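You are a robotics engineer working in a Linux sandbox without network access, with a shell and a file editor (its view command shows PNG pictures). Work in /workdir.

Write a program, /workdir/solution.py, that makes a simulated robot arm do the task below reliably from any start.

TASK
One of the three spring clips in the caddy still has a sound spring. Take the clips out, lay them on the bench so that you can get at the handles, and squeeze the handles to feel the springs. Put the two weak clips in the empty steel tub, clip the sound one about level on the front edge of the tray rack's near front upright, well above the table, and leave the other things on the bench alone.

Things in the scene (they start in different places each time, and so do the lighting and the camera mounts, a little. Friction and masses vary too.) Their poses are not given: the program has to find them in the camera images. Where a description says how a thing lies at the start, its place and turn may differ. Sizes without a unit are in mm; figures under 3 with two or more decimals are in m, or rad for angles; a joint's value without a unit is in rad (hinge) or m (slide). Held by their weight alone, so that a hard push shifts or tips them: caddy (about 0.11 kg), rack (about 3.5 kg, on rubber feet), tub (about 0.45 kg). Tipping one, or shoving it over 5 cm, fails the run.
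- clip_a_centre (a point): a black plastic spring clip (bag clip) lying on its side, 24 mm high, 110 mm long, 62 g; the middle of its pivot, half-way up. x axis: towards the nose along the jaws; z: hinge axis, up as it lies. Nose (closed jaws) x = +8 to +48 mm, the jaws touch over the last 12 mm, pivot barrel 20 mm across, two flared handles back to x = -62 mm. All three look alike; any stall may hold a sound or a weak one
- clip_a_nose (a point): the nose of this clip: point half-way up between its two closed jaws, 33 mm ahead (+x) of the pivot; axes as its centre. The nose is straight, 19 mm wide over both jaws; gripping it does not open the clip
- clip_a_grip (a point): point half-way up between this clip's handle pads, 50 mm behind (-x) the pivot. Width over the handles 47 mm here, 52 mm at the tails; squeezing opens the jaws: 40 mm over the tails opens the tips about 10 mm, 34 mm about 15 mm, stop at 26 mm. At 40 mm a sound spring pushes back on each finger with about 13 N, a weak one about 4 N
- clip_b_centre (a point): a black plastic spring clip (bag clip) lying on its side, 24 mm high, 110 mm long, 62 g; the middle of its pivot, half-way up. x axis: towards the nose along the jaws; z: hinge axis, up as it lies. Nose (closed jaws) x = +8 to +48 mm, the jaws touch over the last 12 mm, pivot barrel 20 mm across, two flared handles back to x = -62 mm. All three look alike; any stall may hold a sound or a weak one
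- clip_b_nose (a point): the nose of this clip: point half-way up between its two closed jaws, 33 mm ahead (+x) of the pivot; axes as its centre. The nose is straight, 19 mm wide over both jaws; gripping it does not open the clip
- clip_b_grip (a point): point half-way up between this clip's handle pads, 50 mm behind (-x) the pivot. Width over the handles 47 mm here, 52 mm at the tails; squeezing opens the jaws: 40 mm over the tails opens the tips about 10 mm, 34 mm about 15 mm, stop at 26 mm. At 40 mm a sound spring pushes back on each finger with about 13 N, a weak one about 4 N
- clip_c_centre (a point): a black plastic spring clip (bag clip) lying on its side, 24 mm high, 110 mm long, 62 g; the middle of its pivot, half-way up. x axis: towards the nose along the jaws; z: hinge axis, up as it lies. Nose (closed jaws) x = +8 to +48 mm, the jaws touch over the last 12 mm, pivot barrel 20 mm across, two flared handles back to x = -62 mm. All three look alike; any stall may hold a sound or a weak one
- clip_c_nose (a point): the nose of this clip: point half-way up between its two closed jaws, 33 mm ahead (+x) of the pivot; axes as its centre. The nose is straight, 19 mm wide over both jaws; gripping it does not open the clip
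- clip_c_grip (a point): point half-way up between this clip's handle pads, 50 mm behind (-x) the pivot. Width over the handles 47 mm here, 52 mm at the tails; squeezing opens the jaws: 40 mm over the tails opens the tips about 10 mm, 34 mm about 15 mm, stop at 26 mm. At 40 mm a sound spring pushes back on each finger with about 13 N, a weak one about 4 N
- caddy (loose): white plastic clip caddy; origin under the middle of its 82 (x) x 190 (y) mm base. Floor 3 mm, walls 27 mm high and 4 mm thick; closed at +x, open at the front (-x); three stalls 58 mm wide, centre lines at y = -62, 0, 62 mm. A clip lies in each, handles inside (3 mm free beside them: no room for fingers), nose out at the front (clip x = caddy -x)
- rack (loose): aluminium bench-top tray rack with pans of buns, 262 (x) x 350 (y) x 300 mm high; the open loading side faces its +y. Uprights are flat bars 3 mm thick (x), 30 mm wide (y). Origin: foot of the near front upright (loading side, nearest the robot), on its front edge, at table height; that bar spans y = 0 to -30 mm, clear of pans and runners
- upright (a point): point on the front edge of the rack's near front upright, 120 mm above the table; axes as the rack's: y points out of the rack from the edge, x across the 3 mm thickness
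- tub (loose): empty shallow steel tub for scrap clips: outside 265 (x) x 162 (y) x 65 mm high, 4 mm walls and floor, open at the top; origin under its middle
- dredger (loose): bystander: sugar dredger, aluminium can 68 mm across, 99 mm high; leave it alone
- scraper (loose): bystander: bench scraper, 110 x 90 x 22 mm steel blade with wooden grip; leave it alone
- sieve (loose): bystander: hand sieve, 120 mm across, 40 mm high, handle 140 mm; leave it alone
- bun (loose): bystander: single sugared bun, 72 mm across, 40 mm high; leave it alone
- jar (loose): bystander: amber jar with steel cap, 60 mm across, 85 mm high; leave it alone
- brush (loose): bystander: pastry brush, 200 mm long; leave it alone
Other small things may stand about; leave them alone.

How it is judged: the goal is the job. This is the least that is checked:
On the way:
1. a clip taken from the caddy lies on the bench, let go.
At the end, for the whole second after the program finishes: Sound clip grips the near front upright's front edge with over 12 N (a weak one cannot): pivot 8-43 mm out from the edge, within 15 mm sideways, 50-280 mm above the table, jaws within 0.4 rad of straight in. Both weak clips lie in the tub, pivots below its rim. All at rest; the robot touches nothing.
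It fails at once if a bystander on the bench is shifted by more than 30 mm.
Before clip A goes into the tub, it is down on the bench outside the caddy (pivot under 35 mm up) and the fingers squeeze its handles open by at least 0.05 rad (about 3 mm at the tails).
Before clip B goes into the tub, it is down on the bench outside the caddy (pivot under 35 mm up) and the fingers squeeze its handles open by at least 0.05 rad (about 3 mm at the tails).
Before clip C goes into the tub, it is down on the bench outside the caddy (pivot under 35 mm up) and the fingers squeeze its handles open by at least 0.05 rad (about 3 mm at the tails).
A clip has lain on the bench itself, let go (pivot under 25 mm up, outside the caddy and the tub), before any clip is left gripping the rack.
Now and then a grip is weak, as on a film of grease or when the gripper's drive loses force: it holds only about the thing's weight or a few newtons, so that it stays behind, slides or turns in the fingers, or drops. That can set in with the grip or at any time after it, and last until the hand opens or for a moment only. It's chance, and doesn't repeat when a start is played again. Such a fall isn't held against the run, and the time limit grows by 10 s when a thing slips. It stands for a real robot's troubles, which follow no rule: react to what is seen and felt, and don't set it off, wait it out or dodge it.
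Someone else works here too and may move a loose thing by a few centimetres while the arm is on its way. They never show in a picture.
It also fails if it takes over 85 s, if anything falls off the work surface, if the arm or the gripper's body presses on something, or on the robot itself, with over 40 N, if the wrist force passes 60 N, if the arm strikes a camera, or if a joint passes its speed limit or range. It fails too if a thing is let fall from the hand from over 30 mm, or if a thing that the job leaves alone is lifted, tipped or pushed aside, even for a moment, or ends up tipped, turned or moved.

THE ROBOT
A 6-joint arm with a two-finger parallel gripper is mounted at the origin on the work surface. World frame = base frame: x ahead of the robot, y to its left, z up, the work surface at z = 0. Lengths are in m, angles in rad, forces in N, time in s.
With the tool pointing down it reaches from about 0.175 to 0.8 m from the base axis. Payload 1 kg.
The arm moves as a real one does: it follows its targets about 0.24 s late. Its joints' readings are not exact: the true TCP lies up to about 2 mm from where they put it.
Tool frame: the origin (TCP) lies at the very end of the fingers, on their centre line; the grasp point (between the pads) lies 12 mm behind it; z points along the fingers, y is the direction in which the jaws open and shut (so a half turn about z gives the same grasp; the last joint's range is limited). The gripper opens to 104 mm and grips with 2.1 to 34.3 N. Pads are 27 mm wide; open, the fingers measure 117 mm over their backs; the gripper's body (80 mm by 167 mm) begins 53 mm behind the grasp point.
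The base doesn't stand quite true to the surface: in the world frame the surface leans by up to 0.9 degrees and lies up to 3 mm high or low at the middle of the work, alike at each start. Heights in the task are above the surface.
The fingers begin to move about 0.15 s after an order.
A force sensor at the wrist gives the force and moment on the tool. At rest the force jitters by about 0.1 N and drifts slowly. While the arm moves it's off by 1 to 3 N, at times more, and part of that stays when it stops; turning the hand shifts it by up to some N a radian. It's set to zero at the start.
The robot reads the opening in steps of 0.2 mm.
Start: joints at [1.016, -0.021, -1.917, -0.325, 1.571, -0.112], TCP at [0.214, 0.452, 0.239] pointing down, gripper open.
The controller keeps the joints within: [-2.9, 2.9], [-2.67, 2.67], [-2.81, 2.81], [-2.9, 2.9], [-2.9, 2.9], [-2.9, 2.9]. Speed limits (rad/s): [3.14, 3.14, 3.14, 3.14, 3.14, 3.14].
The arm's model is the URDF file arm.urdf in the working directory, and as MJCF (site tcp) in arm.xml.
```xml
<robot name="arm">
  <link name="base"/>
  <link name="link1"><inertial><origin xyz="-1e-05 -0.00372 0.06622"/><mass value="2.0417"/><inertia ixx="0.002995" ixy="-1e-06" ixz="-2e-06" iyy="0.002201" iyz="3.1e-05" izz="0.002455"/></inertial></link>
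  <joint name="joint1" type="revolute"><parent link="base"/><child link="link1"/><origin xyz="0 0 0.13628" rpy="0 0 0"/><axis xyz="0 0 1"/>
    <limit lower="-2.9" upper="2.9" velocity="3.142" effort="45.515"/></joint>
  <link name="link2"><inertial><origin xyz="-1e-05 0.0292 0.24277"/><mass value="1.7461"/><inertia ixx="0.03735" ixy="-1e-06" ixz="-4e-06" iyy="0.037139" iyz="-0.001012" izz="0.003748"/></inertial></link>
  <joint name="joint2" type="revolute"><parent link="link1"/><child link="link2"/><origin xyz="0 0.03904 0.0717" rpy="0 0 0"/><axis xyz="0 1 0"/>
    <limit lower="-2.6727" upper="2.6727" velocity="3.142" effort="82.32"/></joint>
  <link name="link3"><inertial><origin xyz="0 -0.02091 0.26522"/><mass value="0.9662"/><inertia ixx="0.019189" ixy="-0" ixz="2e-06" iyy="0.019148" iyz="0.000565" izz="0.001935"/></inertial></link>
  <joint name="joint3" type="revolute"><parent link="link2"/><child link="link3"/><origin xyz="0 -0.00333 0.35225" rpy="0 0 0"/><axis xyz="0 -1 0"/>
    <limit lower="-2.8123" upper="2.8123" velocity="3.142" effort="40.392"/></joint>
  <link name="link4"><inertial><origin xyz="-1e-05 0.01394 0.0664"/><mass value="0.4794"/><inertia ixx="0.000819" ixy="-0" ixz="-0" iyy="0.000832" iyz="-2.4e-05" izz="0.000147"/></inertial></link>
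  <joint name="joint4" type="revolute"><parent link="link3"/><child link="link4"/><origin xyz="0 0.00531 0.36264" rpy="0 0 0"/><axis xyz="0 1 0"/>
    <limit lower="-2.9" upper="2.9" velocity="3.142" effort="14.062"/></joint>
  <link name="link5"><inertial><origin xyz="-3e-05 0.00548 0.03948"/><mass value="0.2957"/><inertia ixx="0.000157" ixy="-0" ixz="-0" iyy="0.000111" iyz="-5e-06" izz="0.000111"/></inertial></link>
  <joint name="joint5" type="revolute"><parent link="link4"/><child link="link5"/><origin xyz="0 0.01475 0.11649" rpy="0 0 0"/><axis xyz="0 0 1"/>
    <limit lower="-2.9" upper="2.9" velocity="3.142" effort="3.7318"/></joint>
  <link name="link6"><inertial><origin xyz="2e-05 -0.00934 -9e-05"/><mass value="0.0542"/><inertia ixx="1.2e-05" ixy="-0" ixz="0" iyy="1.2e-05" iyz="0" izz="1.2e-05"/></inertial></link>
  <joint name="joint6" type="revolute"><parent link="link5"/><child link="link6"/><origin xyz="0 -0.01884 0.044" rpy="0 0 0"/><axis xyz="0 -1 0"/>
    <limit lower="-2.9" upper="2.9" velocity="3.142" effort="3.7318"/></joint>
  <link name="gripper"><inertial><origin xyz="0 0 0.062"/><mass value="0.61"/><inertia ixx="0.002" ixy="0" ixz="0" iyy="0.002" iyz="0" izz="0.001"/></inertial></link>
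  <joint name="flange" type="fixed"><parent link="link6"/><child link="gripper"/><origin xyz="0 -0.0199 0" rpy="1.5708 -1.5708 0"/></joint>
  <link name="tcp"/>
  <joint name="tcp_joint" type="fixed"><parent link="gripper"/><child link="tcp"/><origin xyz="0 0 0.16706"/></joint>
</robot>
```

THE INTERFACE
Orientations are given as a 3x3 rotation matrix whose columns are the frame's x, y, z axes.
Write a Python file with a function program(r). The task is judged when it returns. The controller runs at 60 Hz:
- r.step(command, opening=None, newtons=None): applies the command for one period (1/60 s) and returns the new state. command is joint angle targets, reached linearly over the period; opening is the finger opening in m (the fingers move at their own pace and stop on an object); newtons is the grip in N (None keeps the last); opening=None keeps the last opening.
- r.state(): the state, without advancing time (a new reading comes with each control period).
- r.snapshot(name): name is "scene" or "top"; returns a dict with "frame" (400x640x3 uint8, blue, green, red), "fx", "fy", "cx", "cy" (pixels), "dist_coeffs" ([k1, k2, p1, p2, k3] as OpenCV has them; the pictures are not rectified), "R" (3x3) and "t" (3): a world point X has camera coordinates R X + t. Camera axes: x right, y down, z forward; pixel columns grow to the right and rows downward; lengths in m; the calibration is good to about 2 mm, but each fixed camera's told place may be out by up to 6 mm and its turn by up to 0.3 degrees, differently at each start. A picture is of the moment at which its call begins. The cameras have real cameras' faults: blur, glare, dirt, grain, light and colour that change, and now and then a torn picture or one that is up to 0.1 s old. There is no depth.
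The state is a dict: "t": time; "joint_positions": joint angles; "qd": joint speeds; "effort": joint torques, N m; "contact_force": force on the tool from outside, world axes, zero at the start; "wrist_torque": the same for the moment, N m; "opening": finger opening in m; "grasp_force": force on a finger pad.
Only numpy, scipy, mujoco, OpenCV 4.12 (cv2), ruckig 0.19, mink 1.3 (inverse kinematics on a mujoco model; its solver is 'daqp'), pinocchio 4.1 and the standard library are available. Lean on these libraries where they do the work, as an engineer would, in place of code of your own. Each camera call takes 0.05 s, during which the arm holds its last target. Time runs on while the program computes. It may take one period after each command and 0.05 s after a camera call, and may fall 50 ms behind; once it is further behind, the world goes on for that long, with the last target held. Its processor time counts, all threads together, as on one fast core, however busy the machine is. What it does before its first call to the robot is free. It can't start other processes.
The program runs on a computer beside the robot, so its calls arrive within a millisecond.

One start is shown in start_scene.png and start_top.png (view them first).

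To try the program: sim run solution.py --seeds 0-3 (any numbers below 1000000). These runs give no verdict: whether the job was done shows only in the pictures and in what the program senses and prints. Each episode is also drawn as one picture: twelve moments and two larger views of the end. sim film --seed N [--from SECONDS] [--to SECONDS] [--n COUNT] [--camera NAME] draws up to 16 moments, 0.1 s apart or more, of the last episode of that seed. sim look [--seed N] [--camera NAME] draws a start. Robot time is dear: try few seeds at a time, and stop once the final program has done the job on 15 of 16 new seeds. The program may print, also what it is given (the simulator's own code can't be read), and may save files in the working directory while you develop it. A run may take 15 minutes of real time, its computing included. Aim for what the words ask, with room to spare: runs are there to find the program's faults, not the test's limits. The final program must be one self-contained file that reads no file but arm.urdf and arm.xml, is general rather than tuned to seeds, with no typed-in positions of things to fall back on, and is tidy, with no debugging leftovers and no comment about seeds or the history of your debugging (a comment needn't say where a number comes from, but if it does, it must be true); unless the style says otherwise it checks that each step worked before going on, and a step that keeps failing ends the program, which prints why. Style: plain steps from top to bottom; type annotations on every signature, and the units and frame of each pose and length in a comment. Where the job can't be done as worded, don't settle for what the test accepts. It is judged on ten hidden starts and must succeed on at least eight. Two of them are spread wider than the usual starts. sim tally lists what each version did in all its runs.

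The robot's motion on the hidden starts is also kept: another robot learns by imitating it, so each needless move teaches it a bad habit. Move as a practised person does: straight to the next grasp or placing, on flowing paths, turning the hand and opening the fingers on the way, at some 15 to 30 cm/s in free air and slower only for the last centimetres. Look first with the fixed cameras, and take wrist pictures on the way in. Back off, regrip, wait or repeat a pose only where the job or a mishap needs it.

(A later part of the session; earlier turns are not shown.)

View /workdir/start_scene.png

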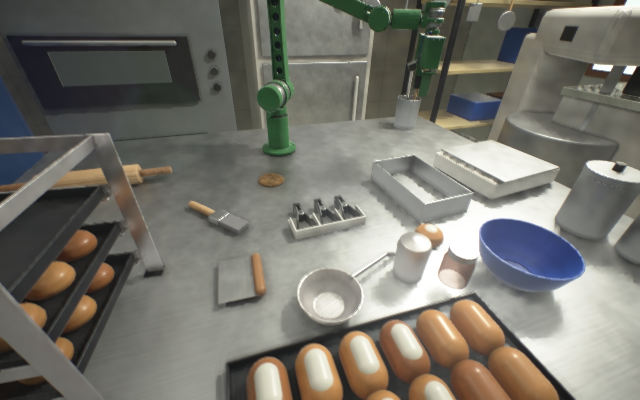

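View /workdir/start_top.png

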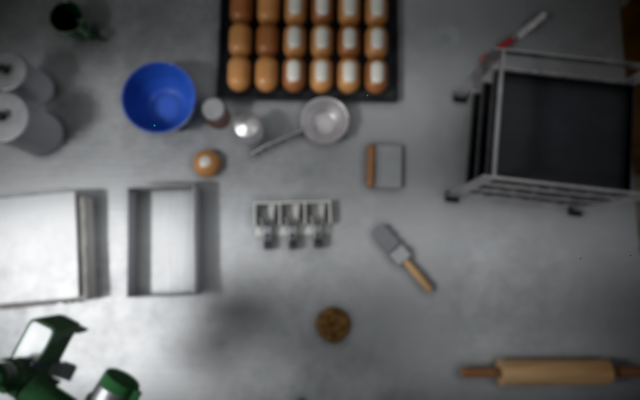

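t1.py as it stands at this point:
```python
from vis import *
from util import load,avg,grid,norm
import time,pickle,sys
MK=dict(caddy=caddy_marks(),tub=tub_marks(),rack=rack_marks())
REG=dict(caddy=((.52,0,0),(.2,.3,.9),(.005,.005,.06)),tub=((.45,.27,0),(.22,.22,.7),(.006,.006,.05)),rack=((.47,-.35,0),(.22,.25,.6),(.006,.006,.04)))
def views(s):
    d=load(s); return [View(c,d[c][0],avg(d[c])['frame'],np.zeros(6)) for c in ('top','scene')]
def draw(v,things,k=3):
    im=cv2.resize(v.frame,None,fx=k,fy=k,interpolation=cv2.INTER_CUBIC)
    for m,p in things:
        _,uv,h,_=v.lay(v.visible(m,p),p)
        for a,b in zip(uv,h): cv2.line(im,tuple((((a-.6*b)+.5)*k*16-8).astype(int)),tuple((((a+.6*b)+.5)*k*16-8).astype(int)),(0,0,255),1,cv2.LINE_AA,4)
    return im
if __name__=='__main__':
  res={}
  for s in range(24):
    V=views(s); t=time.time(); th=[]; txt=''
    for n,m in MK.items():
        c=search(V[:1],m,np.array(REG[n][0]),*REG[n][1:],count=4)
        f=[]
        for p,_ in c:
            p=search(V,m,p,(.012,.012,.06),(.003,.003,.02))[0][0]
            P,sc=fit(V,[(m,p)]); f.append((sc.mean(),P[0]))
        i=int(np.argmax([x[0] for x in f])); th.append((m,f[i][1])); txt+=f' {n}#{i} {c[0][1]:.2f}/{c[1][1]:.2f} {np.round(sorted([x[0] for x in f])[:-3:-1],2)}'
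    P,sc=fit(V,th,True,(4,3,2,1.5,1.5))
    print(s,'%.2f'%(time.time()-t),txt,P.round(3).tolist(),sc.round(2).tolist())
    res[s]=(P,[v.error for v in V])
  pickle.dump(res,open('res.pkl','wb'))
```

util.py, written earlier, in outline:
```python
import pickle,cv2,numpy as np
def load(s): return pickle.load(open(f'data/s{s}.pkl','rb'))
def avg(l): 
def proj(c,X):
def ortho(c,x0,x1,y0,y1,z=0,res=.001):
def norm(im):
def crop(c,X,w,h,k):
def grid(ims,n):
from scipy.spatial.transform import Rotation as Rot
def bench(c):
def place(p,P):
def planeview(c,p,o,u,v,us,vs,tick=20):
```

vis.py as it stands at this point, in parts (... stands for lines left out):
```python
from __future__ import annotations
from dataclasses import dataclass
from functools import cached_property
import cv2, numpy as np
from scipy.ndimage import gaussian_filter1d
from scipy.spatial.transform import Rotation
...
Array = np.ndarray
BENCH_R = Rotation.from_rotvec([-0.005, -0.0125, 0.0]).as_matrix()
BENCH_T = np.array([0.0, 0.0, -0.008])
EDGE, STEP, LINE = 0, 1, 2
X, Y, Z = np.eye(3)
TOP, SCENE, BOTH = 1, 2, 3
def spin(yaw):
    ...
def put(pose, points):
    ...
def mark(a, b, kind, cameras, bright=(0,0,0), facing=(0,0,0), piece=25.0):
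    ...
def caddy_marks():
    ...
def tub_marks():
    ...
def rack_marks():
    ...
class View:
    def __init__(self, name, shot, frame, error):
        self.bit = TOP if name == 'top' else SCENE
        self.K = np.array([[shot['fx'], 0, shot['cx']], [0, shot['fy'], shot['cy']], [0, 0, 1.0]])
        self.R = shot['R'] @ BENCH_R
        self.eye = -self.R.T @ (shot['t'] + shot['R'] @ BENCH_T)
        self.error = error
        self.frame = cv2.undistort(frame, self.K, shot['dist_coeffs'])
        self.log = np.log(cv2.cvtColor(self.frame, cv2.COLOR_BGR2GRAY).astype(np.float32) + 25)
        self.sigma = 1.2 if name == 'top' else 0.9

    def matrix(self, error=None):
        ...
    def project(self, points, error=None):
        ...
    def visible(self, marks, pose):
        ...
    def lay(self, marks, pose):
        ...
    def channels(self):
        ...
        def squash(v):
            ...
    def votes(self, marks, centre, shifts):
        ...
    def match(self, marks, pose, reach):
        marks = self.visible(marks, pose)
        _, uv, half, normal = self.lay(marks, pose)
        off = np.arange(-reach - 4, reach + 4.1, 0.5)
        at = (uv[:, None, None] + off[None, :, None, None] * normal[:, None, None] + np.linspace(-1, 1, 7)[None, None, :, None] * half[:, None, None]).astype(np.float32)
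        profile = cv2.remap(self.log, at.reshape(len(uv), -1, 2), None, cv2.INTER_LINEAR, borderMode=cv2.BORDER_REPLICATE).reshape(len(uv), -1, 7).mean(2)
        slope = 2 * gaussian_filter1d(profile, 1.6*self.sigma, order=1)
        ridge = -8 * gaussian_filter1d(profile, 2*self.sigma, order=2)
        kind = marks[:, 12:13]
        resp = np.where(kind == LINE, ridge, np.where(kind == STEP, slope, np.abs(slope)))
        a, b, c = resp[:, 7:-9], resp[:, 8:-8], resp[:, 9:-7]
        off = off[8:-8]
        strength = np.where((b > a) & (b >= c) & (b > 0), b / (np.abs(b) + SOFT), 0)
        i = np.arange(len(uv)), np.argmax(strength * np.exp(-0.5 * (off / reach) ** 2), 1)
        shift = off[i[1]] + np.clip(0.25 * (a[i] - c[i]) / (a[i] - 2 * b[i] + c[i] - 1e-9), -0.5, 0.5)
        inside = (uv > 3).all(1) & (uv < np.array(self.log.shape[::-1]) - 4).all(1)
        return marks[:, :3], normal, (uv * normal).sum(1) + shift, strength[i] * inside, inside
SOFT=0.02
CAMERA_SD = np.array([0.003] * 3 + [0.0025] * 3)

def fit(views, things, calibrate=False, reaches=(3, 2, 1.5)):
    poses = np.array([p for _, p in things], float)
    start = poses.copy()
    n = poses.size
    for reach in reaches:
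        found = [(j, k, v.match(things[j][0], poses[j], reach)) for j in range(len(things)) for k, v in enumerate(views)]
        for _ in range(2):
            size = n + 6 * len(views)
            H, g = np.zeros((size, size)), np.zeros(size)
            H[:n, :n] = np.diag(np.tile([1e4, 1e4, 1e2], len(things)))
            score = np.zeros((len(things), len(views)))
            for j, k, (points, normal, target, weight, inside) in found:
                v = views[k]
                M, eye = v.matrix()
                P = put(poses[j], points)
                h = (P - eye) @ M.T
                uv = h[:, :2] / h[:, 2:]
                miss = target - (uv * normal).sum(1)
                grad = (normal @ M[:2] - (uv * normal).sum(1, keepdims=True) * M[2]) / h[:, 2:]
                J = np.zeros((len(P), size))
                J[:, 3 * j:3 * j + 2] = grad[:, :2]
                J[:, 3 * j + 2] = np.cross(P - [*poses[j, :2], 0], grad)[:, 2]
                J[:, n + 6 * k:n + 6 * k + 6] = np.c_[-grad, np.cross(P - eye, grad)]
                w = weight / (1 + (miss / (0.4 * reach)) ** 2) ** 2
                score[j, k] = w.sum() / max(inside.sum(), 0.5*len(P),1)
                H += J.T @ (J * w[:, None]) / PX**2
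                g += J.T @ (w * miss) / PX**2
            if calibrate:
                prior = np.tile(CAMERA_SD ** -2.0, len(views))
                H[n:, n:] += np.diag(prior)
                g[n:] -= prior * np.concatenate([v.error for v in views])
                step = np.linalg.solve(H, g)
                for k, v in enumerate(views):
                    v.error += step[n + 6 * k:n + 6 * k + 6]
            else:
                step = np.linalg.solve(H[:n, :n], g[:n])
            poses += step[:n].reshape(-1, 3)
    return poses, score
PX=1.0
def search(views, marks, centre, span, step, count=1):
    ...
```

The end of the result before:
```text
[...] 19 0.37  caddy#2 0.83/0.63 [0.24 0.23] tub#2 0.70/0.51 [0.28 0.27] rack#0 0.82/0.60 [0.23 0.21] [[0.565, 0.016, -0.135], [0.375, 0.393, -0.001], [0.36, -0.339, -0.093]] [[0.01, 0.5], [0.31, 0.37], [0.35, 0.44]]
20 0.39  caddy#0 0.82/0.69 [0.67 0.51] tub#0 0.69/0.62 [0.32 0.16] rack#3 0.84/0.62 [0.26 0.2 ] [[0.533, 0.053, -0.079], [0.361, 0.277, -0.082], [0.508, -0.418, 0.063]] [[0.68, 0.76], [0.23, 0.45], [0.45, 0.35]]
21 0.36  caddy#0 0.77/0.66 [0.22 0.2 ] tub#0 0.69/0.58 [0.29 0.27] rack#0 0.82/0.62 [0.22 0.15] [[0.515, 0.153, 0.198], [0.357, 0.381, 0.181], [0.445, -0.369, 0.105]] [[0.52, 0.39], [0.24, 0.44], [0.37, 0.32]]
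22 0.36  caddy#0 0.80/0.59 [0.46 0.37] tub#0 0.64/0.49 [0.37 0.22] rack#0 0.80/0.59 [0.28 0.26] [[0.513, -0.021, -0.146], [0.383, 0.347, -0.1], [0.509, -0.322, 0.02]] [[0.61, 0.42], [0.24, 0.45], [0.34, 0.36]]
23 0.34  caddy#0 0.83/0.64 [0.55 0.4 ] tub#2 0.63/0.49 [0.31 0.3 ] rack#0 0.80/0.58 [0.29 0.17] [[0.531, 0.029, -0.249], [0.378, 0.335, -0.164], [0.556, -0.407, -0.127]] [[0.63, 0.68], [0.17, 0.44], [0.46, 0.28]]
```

```bash
cd /workdir; cat > t2.py <<'E'
from t1 import *
np.set_printoptions(linewidth=200,suppress=True)
res={};ims=[]
for s in range(24):
    V=views(s); txt=''; res[s]={}
    for n,m in MK.items():
        p=search(V[:1],m,np.array(REG[n][0]),*REG[n][1:])[0][0]
        Pt,st=fit(V[:1],[(m,p)])
        p=search(V[1:],m,Pt[0],(.024,.024,.06),(.002,.002,.02))[0][0]
        Ps,ss=fit(V[1:],[(m,p)])
        res[s][n]=(Pt[0],Ps[0])
        txt+=f' | {n} {st[0,0]:.2f} {ss[0,0]:.2f} {(1000*(Ps-Pt)[0]).round(0)}'
    print(s,txt)
    if s in (1,17):
        for k in (0,1): ims.append(draw(V[k],[(MK[n],res[s][n][k]) for n in MK])[[slice(150,1000),slice(300,1150)][k]])
pickle.dump(res,open('res2.pkl','wb'))
cv2.imwrite('a.png',np.vstack(ims[2:]))
E
python t2.py
```

View /workdir/a.png

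```text
0  | caddy 0.63 0.69 [-7. -1. 13.] | tub 0.20 0.43 [-1.  3. 14.] | rack 0.37 0.37 [-1. -0. -7.]
1  | caddy 0.56 0.78 [ 11. -10.   3.] | tub 0.23 0.41 [ 11. -12.   5.] | rack 0.25 0.34 [16. -1. -7.]
2  | caddy 0.70 0.87 [-6.  1.  3.] | tub 0.28 0.36 [-10.  -1.  19.] | rack 0.50 0.37 [-3.  4.  4.]
3  | caddy 0.64 0.80 [1. 2. 5.] | tub 0.31 0.54 [ 1. -2. 15.] | rack 0.43 0.40 [3. 4. 1.]
4  | caddy 0.74 0.62 [-4.  3. 11.] | tub 0.32 0.49 [-6.  5.  1.] | rack 0.46 0.33 [-12.  -5.  -8.]
5  | caddy 0.77 0.80 [-2. -2.  2.] | tub 0.18 0.51 [-1. -1. -7.] | rack 0.49 0.33 [ 6. -2.  7.]
6  | caddy 0.63 0.56 [-2. -2.  6.] | tub 0.24 0.46 [-2. -1.  6.] | rack 0.26 0.42 [ 1.  2. -5.]
7  | caddy 0.70 0.76 [-2.  3.  2.] | tub 0.27 0.49 [ 1.  5. -2.] | rack 0.39 0.41 [  2.   5. -11.]
8  | caddy 0.74 0.68 [ 8.  1. -3.] | tub 0.30 0.41 [13. -4. 11.] | rack 0.46 0.27 [  9.  10. -12.]
9  | caddy 0.64 0.72 [-12.  -2.  24.] | tub 0.31 0.52 [-8. -3. 12.] | rack 0.36 0.36 [-5. -2. -3.]
10  | caddy 0.69 0.84 [ 3. -0.  7.] | tub 0.32 0.42 [8. 1. 4.] | rack 0.16 0.45 [6. 5. 9.]
11  | caddy 0.73 0.81 [ 5. -6.  4.] | tub 0.31 0.43 [ 9. -9.  0.] | rack 0.32 0.38 [10. -2. -4.]
12  | caddy 0.62 0.73 [  9. -10.  -1.] | tub 0.16 0.36 [ 13.   1. -28.] | rack 0.41 0.21 [ 10.  -1. -30.]
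13  | caddy 0.69 0.67 [-10.  -7.   1.] | tub 0.24 0.38 [ -1. -14. -17.] | rack 0.25 0.33 [-7. -3. 22.]
14  | caddy 0.77 0.55 [-5. -3.  3.] | tub 0.29 0.47 [-5. -3. 10.] | rack 0.24 0.36 [-1.  0. -2.]
15  | caddy 0.67 0.54 [-0. -2. -5.] | tub 0.30 0.35 [ 7. -9. -3.] | rack 0.22 0.41 [ 3.  2. 12.]
16  | caddy 0.78 0.46 [12.  6.  2.] | tub 0.33 0.39 [12. -3.  3.] | rack 0.39 0.40 [19. 11.  7.]
17  | caddy 0.73 0.75 [ 9. -4.  7.] | tub 0.18 0.51 [17. -2. 46.] | rack 0.28 0.45 [13.  2. -3.]
18  | caddy 0.66 0.77 [ 4. -2.  1.] | tub 0.21 0.39 [ 7. -6. 20.] | rack 0.28 0.43 [ 8.  5. -5.]
19  | caddy 0.69 0.80 [-9. -4. -1.] | tub 0.26 0.47 [-7. -4.  0.] | rack 0.39 0.39 [ -5.  -2. -13.]
20  | caddy 0.70 0.73 [-1.  1. -5.] | tub 0.20 0.43 [ 9. -1. -0.] | rack 0.46 0.29 [-1.  5. -2.]
21  | caddy 0.53 0.72 [-14.  -7.  14.] | tub 0.25 0.51 [-12.  -5.  20.] | rack 0.30 0.32 [-6. -4.  4.]
22  | caddy 0.63 0.53 [ 0.  2. -8.] | tub 0.23 0.50 [-0. -1. -1.] | rack 0.41 0.42 [ 6.  6. -3.]
23  | caddy 0.73 0.82 [-4.  1. 11.] | tub 0.24 0.49 [-0. -1.  3.] | rack 0.45 0.27 [ 3.  5. 17.]
```

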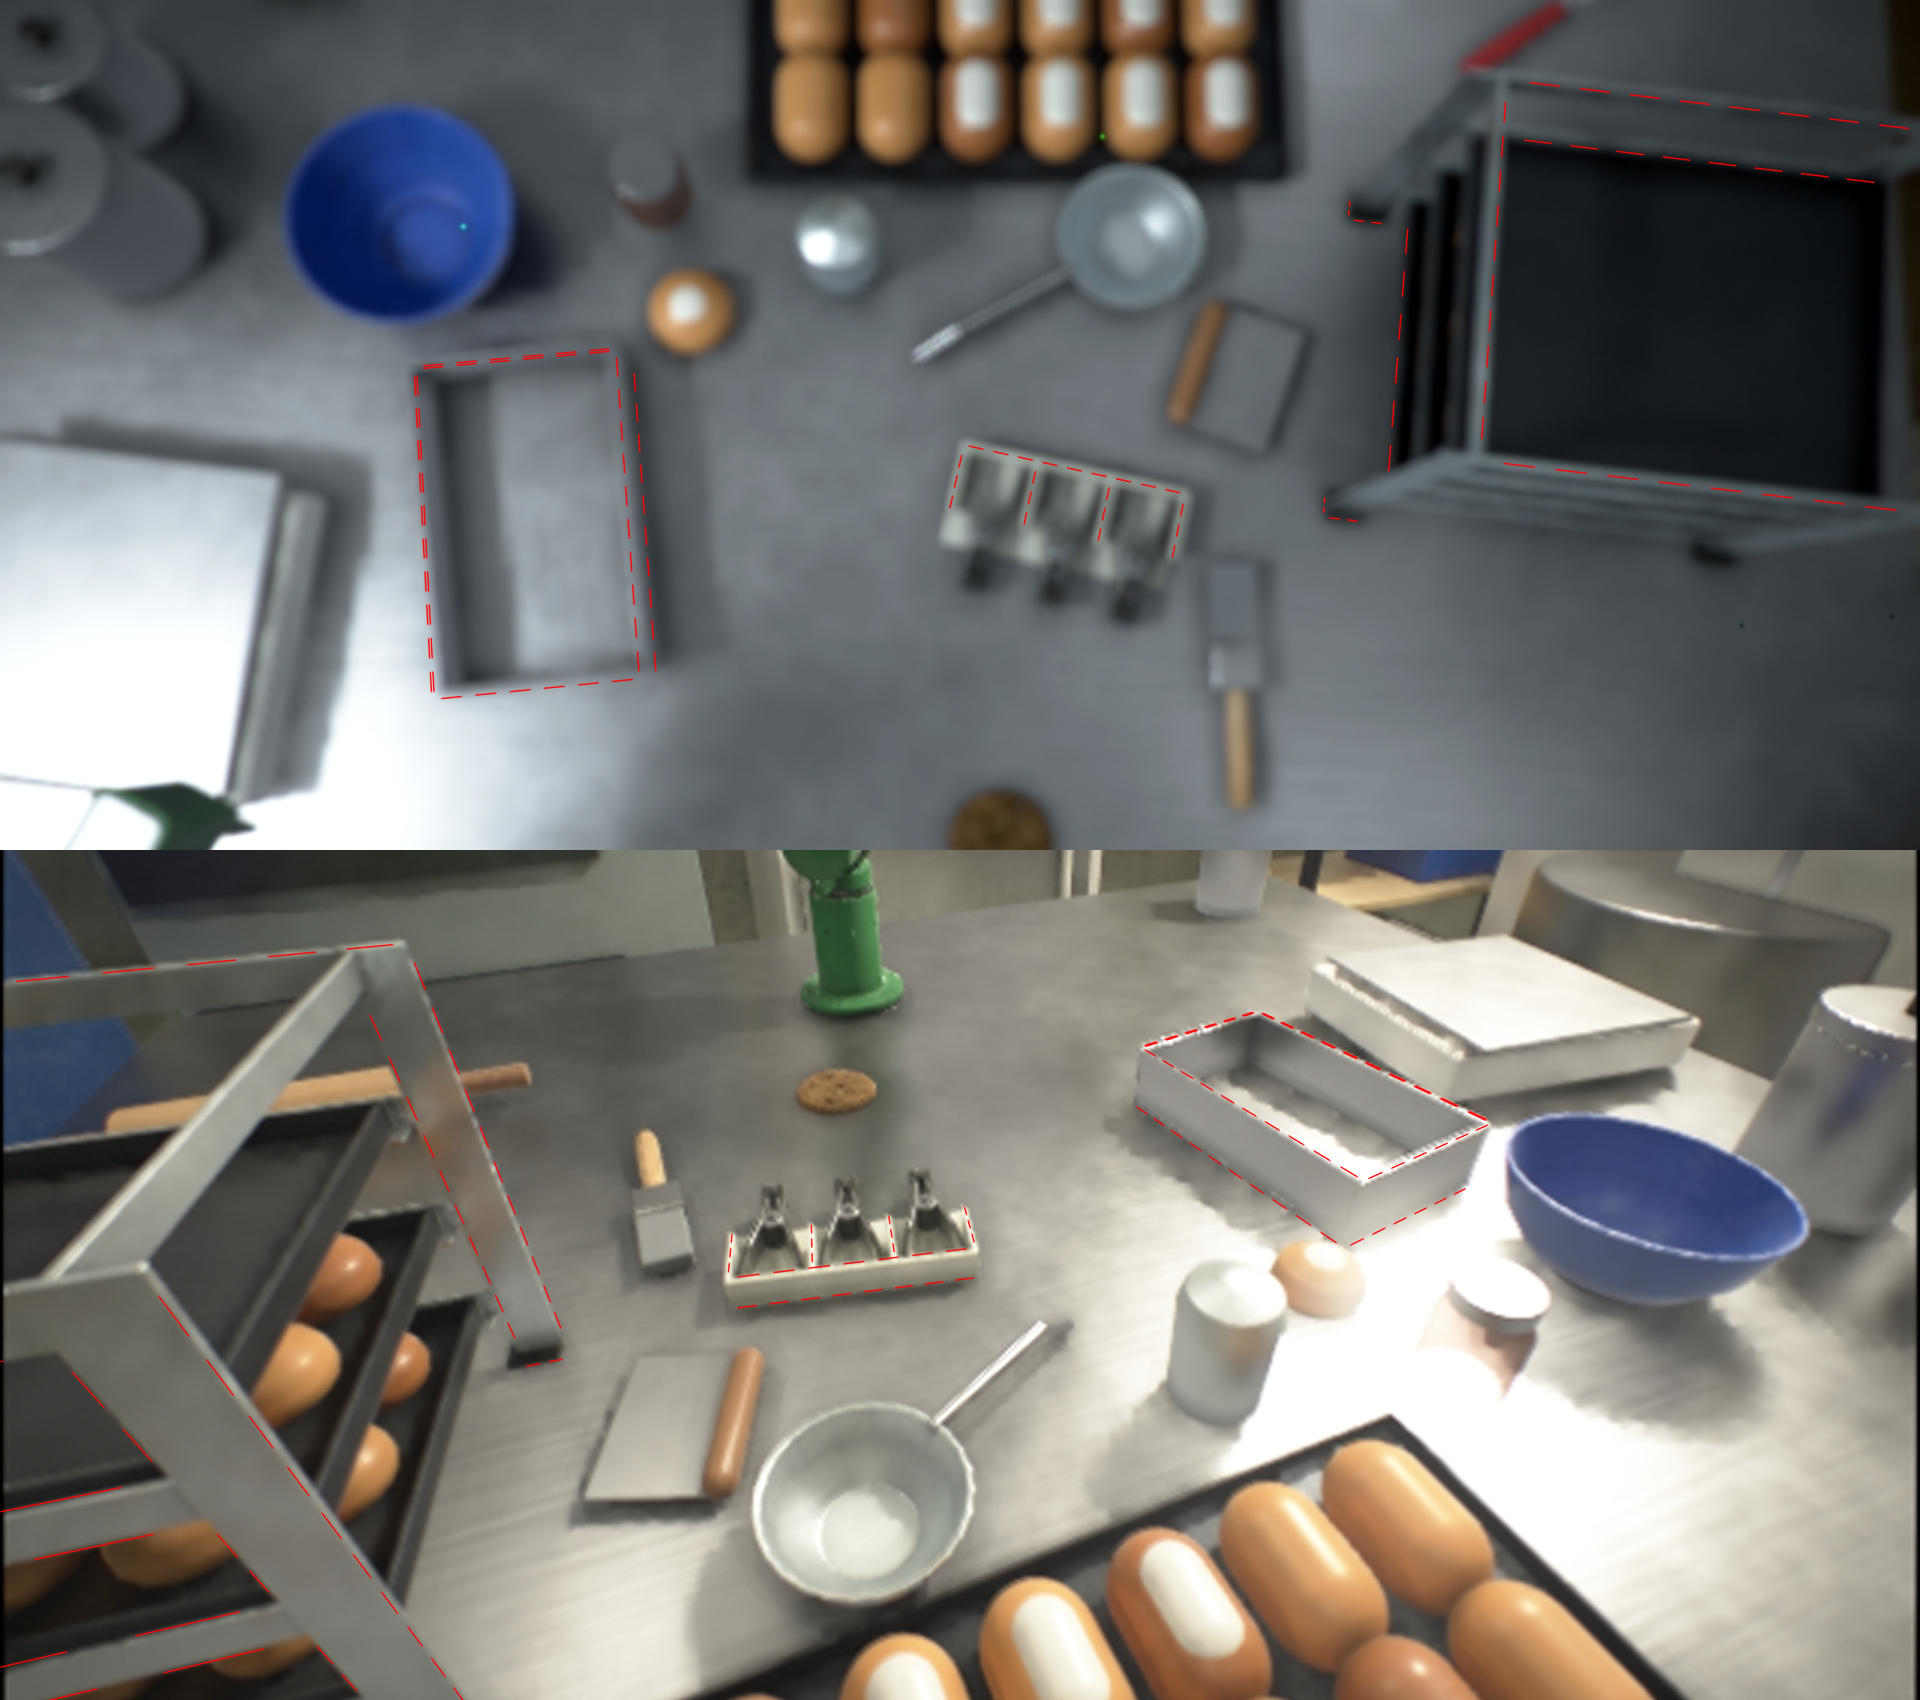

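```bash
cd /workdir; python - <<'E'
s=open('vis.py').read()
s=s.replace("self.log = np.log(cv2.cvtColor(self.frame, cv2.COLOR_BGR2GRAY).astype(np.float32) + 25)","self.grey = cv2.cvtColor(self.frame, cv2.COLOR_BGR2GRAY).astype(np.float32) + 25\n        self.log=np.log(self.grey)")
s=s.replace("profile = cv2.remap(self.log,","profile = cv2.remap(self.grey,").replace("        slope = 2 *","        profile /= profile.mean(1, keepdims=True)\n        slope = 2 *")
s=s.replace("def fit(views, things, calibrate=False, reaches=(3, 2, 1.5)):","def fit(views, things, calibrate=False, reaches=(3, 2, 1.5), first=None):")
s=s.replace("        for _ in range(2):\n            size","        if first is not None: found=[(j, k, v.match(things[j][0], first[j][k], 2)) for j in range(len(things)) for k, v in enumerate(views)]; first=None; reach=20\n        for _ in range(2):\n            size")
s=s.replace("    return poses, score","    fit.H=H\n    return poses, score")
open('vis.py','w').write(s)
E
cat > t3.py <<'E'
from t1 import *
import vis
from util import ticks
np.set_printoptions(linewidth=200,suppress=True)
r2=pickle.load(open('res2.pkl','rb'))
def back(v,uv,z,err=None):
    M,eye=v.matrix(err); d=np.linalg.solve(M,[*uv,1]); return eye+d*(z-eye[2])/d[2]
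def cookie(v):
    u=v.project(np.array([.238,-.075,.005])); x,y=u.astype(int); R=28
    f=cv2.GaussianBlur(v.frame.astype(np.float32),(0,0),1)[y-R:y+R,x-R:x+R]; c=(f[...,2]-f[...,0])/(f.sum(2)+30); c-=np.median(c); m=np.clip((c/np.percentile(c,96)-.3)/.3,0,1)
    yy,xx=np.mgrid[:2*R,:2*R]; return np.array([(m*xx).sum()/m.sum()+x-R,(m*yy).sum()/m.sum()+y-R])
if __name__=='__main__':
  out={}; C=[]
  for s in range(24):
    V=views(s); th=[(MK[n],r2[s][n][0]) for n in MK]
    P,sc=fit(V,th,True,(3,3,2,2,1.5),first=[r2[s][n] for n in MK]); out[s]=(V,P)
    c=[back(v,cookie(v),.006,e)[:2] for v in V for e in (np.zeros(6),None)]; C.append(np.ravel(c)*1000)
    print(s,sc.round(2).ravel(),(V[0].error*1000).round(0),(V[1].error*1000).round(0),C[-1].round(0))
  print(np.mean(C,0).round(1),np.std(C,0).round(1), np.sqrt(np.diag(np.linalg.inv(fit.H)))[:9]*1000)
  print(np.mean([[v.error for v in out[s][0]] for s in out],0)*1000,np.std([[v.error for v in out[s][0]] for s in out],0)*1000)
  def mean(k,j,o,u,v,us,vs):
    acc=0
    for s,(V,P) in out.items():
        U,W=np.meshgrid(us,vs); Q=(np.array(o)+U[...,None]*u+W[...,None]*v)/1000
        uv=V[k].project(put(P[j],Q)).astype(np.float32); im=cv2.remap(V[k].frame,uv,None,cv2.INTER_CUBIC).astype(float); acc=acc+im/np.median(im)
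    return ticks(norm(acc),us,vs,10 if len(us)*abs(us[1]-us[0])<250 else 20)
  us=np.arange(110,-110,-.25); vs=np.arange(60,-100,-.25)
  cv2.imwrite('a.png',grid([mean(k,0,[0,0,z],Y,X,us,vs) for z in (27,3) for k in (0,1)],2))
  us=np.arange(40,-360,-.5); vs=np.arange(300,-40,-.5)
  cv2.imwrite('b.png',grid([mean(0,2,[0,0,z],Y,X,us,vs) for z in (300,215,3)]+[mean(1,2,[0,0,300],Y,X,us,vs)],2))
E
python t3.py
```

View /workdir/a.png

View /workdir/b.png

```text
0 [0.29 0.75 0.16 0.46 0.46 0.44] [ 1. -1. -0.  1.  1. -0.] [-1.  1. -3.  1.  1.  1.] [241. -76. 243. -78. 237. -78. 244. -79.]
1 [0.61 0.85 0.23 0.49 0.46 0.3 ] [ 2. -2.  1.  2.  2. -1.] [-2.  2.  3. -0. -1.  2.] [239. -71. 243. -75. 257. -80. 248. -75.]
2 [0.75 0.9  0.23 0.4  0.55 0.27] [-2.  0. -3. -0. -2. -1.] [ 2. -0.  1.  2.  1.  1.] [243. -76. 240. -76. 242. -76. 244. -76.]
3 [0.68 0.86 0.29 0.54 0.39 0.39] [-0.  2. -2. -1. -1. -2.] [ 0. -2.  2. -0. -1.  1.] [240. -82. 239. -80. 250. -79. 245. -79.]
4 [0.64 0.77 0.26 0.5  0.49 0.37] [-0. -1.  1. -0. -0.  0.] [ 0.  1. -4.  0.  1.  0.] [239. -75. 238. -75. 233. -76. 242. -76.]
5 [0.77 0.73 0.21 0.47 0.43 0.37] [ 0. -1.  1.  0. -0.  0.] [-0.  1. -2. -1.  0.  0.] [242. -76. 242. -77. 245. -81. 249. -80.]
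6 [0.61 0.46 0.28 0.46 0.49 0.35] [ 1. -1. -1.  1.  0. -0.] [-1.  1. -1.  0.  0.  0.] [241. -80. 243. -81. 243. -82. 245. -81.]
7 [0.67 0.7  0.26 0.46 0.44 0.36] [ 0.  1. -0. -1. -0. -0.] [-0. -1. -0.  1.  1. -0.] [240. -80. 241. -78. 241. -75. 243. -77.]
8 [0.73 0.76 0.21 0.44 0.46 0.29] [ 2.  1. -2.  0.  1. -1.] [-2. -1.  3. -1. -2.  0.] [240. -81. 242. -80. 258. -81. 248. -80.]
9 [0.42 0.8  0.3  0.46 0.48 0.32] [-1. -1. -2.  1. -1. -1.] [ 1.  1. -1. -0.  1.  2.] [246. -73. 243. -75. 242. -77. 247. -75.]
10 [0.56 0.76 0.27 0.36 0.37 0.45] [ 1.  1. -1.  0.  1. -0.] [-1. -1.  1.  0. -0. -0.] [238. -74. 240. -74. 247. -74. 244. -74.]
11 [0.7  0.79 0.26 0.44 0.33 0.3 ] [ 1. -1.  1.  1.  1. -1.] [-1.  1.  2. -1. -0.  1.] [234. -76. 237. -80. 245. -84. 240. -81.]
12 [0.41 0.48 0.21 0.28 0.52 0.21] [ 2. -1.  1.  0.  2. -0.] [-2.  1.  1. -1. -1.  0.] [241. -72. 246. -73. 259. -79. 253. -78.]
13 [0.43 0.65 0.19 0.41 0.4  0.35] [-3. -1. -3.  1. -3. -0.] [ 3.  1.  3. -2. -1.  1.] [246. -72. 241. -74. 246. -77. 243. -74.]
14 [0.73 0.51 0.27 0.47 0.38 0.42] [-0. -1. -1.  1. -1. -1.] [ 0.  1. -0.  1.  1.  1.] [242. -73. 240. -76. 244. -75. 248. -74.]
15 [0.56 0.59 0.28 0.35 0.3  0.44] [-0.  0. -3.  0. -1. -1.] [ 0. -0.  3. -1. -0.  1.] [241. -77. 240. -77. 252. -78. 246. -77.]
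16 [0.71 0.53 0.26 0.4  0.39 0.37] [ 2.  2. -2. -1.  1. -1.] [-2. -2.  6.  1. -2. -0.] [236. -82. 239. -78. 258. -76. 242. -76.]
17 [0.6  0.7  0.17 0.49 0.39 0.33] [ 3. -1.  1.  1.  2. -1.] [-3.  1.  2. -1. -0.  1.] [234. -72. 240. -75. 249. -78. 243. -76.]
18 [0.67 0.83 0.27 0.43 0.45 0.44] [ 1.  0. -1.  1.  0. -2.] [-1. -0.  2. -0. -0.  2.] [243. -75. 245. -76. 257. -76. 251. -74.]
19 [0.63 0.77 0.29 0.47 0.38 0.41] [-2. -1. -1.  1. -2. -0.] [ 2.  1. -0. -0.  1.  1.] [246. -72. 242. -75. 240. -76. 245. -74.]
20 [0.73 0.74 0.24 0.44 0.4  0.33] [-1.  1. -2. -1. -1.  1.] [ 1. -1.  2. -1. -1. -1.] [240. -81. 239. -80. 250. -79. 247. -79.]
21 [0.36 0.63 0.21 0.49 0.45 0.25] [-3. -1. -2.  2. -2. -2.] [3. 1. 0. 1. 1. 3.] [248. -72. 242. -75. 238. -81. 243. -78.]
22 [0.64 0.39 0.27 0.41 0.46 0.32] [ 1.  2. -1. -0.  0. -2.] [-1. -2.  2.  0. -0.  1.] [238. -79. 239. -78. 243. -76. 238. -76.]
23 [0.72 0.78 0.24 0.45 0.52 0.26] [-1.  1. -1. -1. -1. -0.] [ 1. -1.  1. -0. -0.  0.] [242. -79. 240. -77. 247. -79. 246. -78.]
[240.9 -76.1 241.  -76.7 246.8 -78.  245.1 -77. ] [3.5 3.6 2.1 2.2 7.  2.5 3.3 2.3] [ 2.45820393  2.45955984 14.3779024   2.71808372  2.76805891  7.93171155  2.45565065  2.45217957  4.57181541]
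[[ 0.18937491 -0.10882913 -0.95078185  0.35229007 -0.20129055 -0.75594601]
 [-0.17851635  0.11355327  0.93462327 -0.12350638 -0.04645739  0.7767473 ]] [[1.50798095 1.13219568 1.3771307  0.81317777 1.2786708  0.7045264 ]
 [1.51112798 1.13015459 2.14099548 0.81049525 0.91391443 0.75053118]]
/workdir/t3.py:25: RuntimeWarning: divide by zero encountered in divide
  uv=V[k].project(put(P[j],Q)).astype(np.float32); im=cv2.remap(V[k].frame,uv,None,cv2.INTER_CUBIC).astype(float); acc=acc+im/np.median(im)
/workdir/t3.py:25: RuntimeWarning: invalid value encountered in divide
  uv=V[k].project(put(P[j],Q)).astype(np.float32); im=cv2.remap(V[k].frame,uv,None,cv2.INTER_CUBIC).astype(float); acc=acc+im/np.median(im)
numpy/lib/_function_base_impl.py:4671: RuntimeWarning: invalid value encountered in subtract
  diff_b_a = subtract(b, a)
/workdir/util.py:14: RuntimeWarning: invalid value encountered in cast
  g=im.astype(float); lo,hi=np.percentile(g,[.5,99.5]); return np.clip((g-lo)/(hi-lo)*255,0,255).astype(np.uint8)
```

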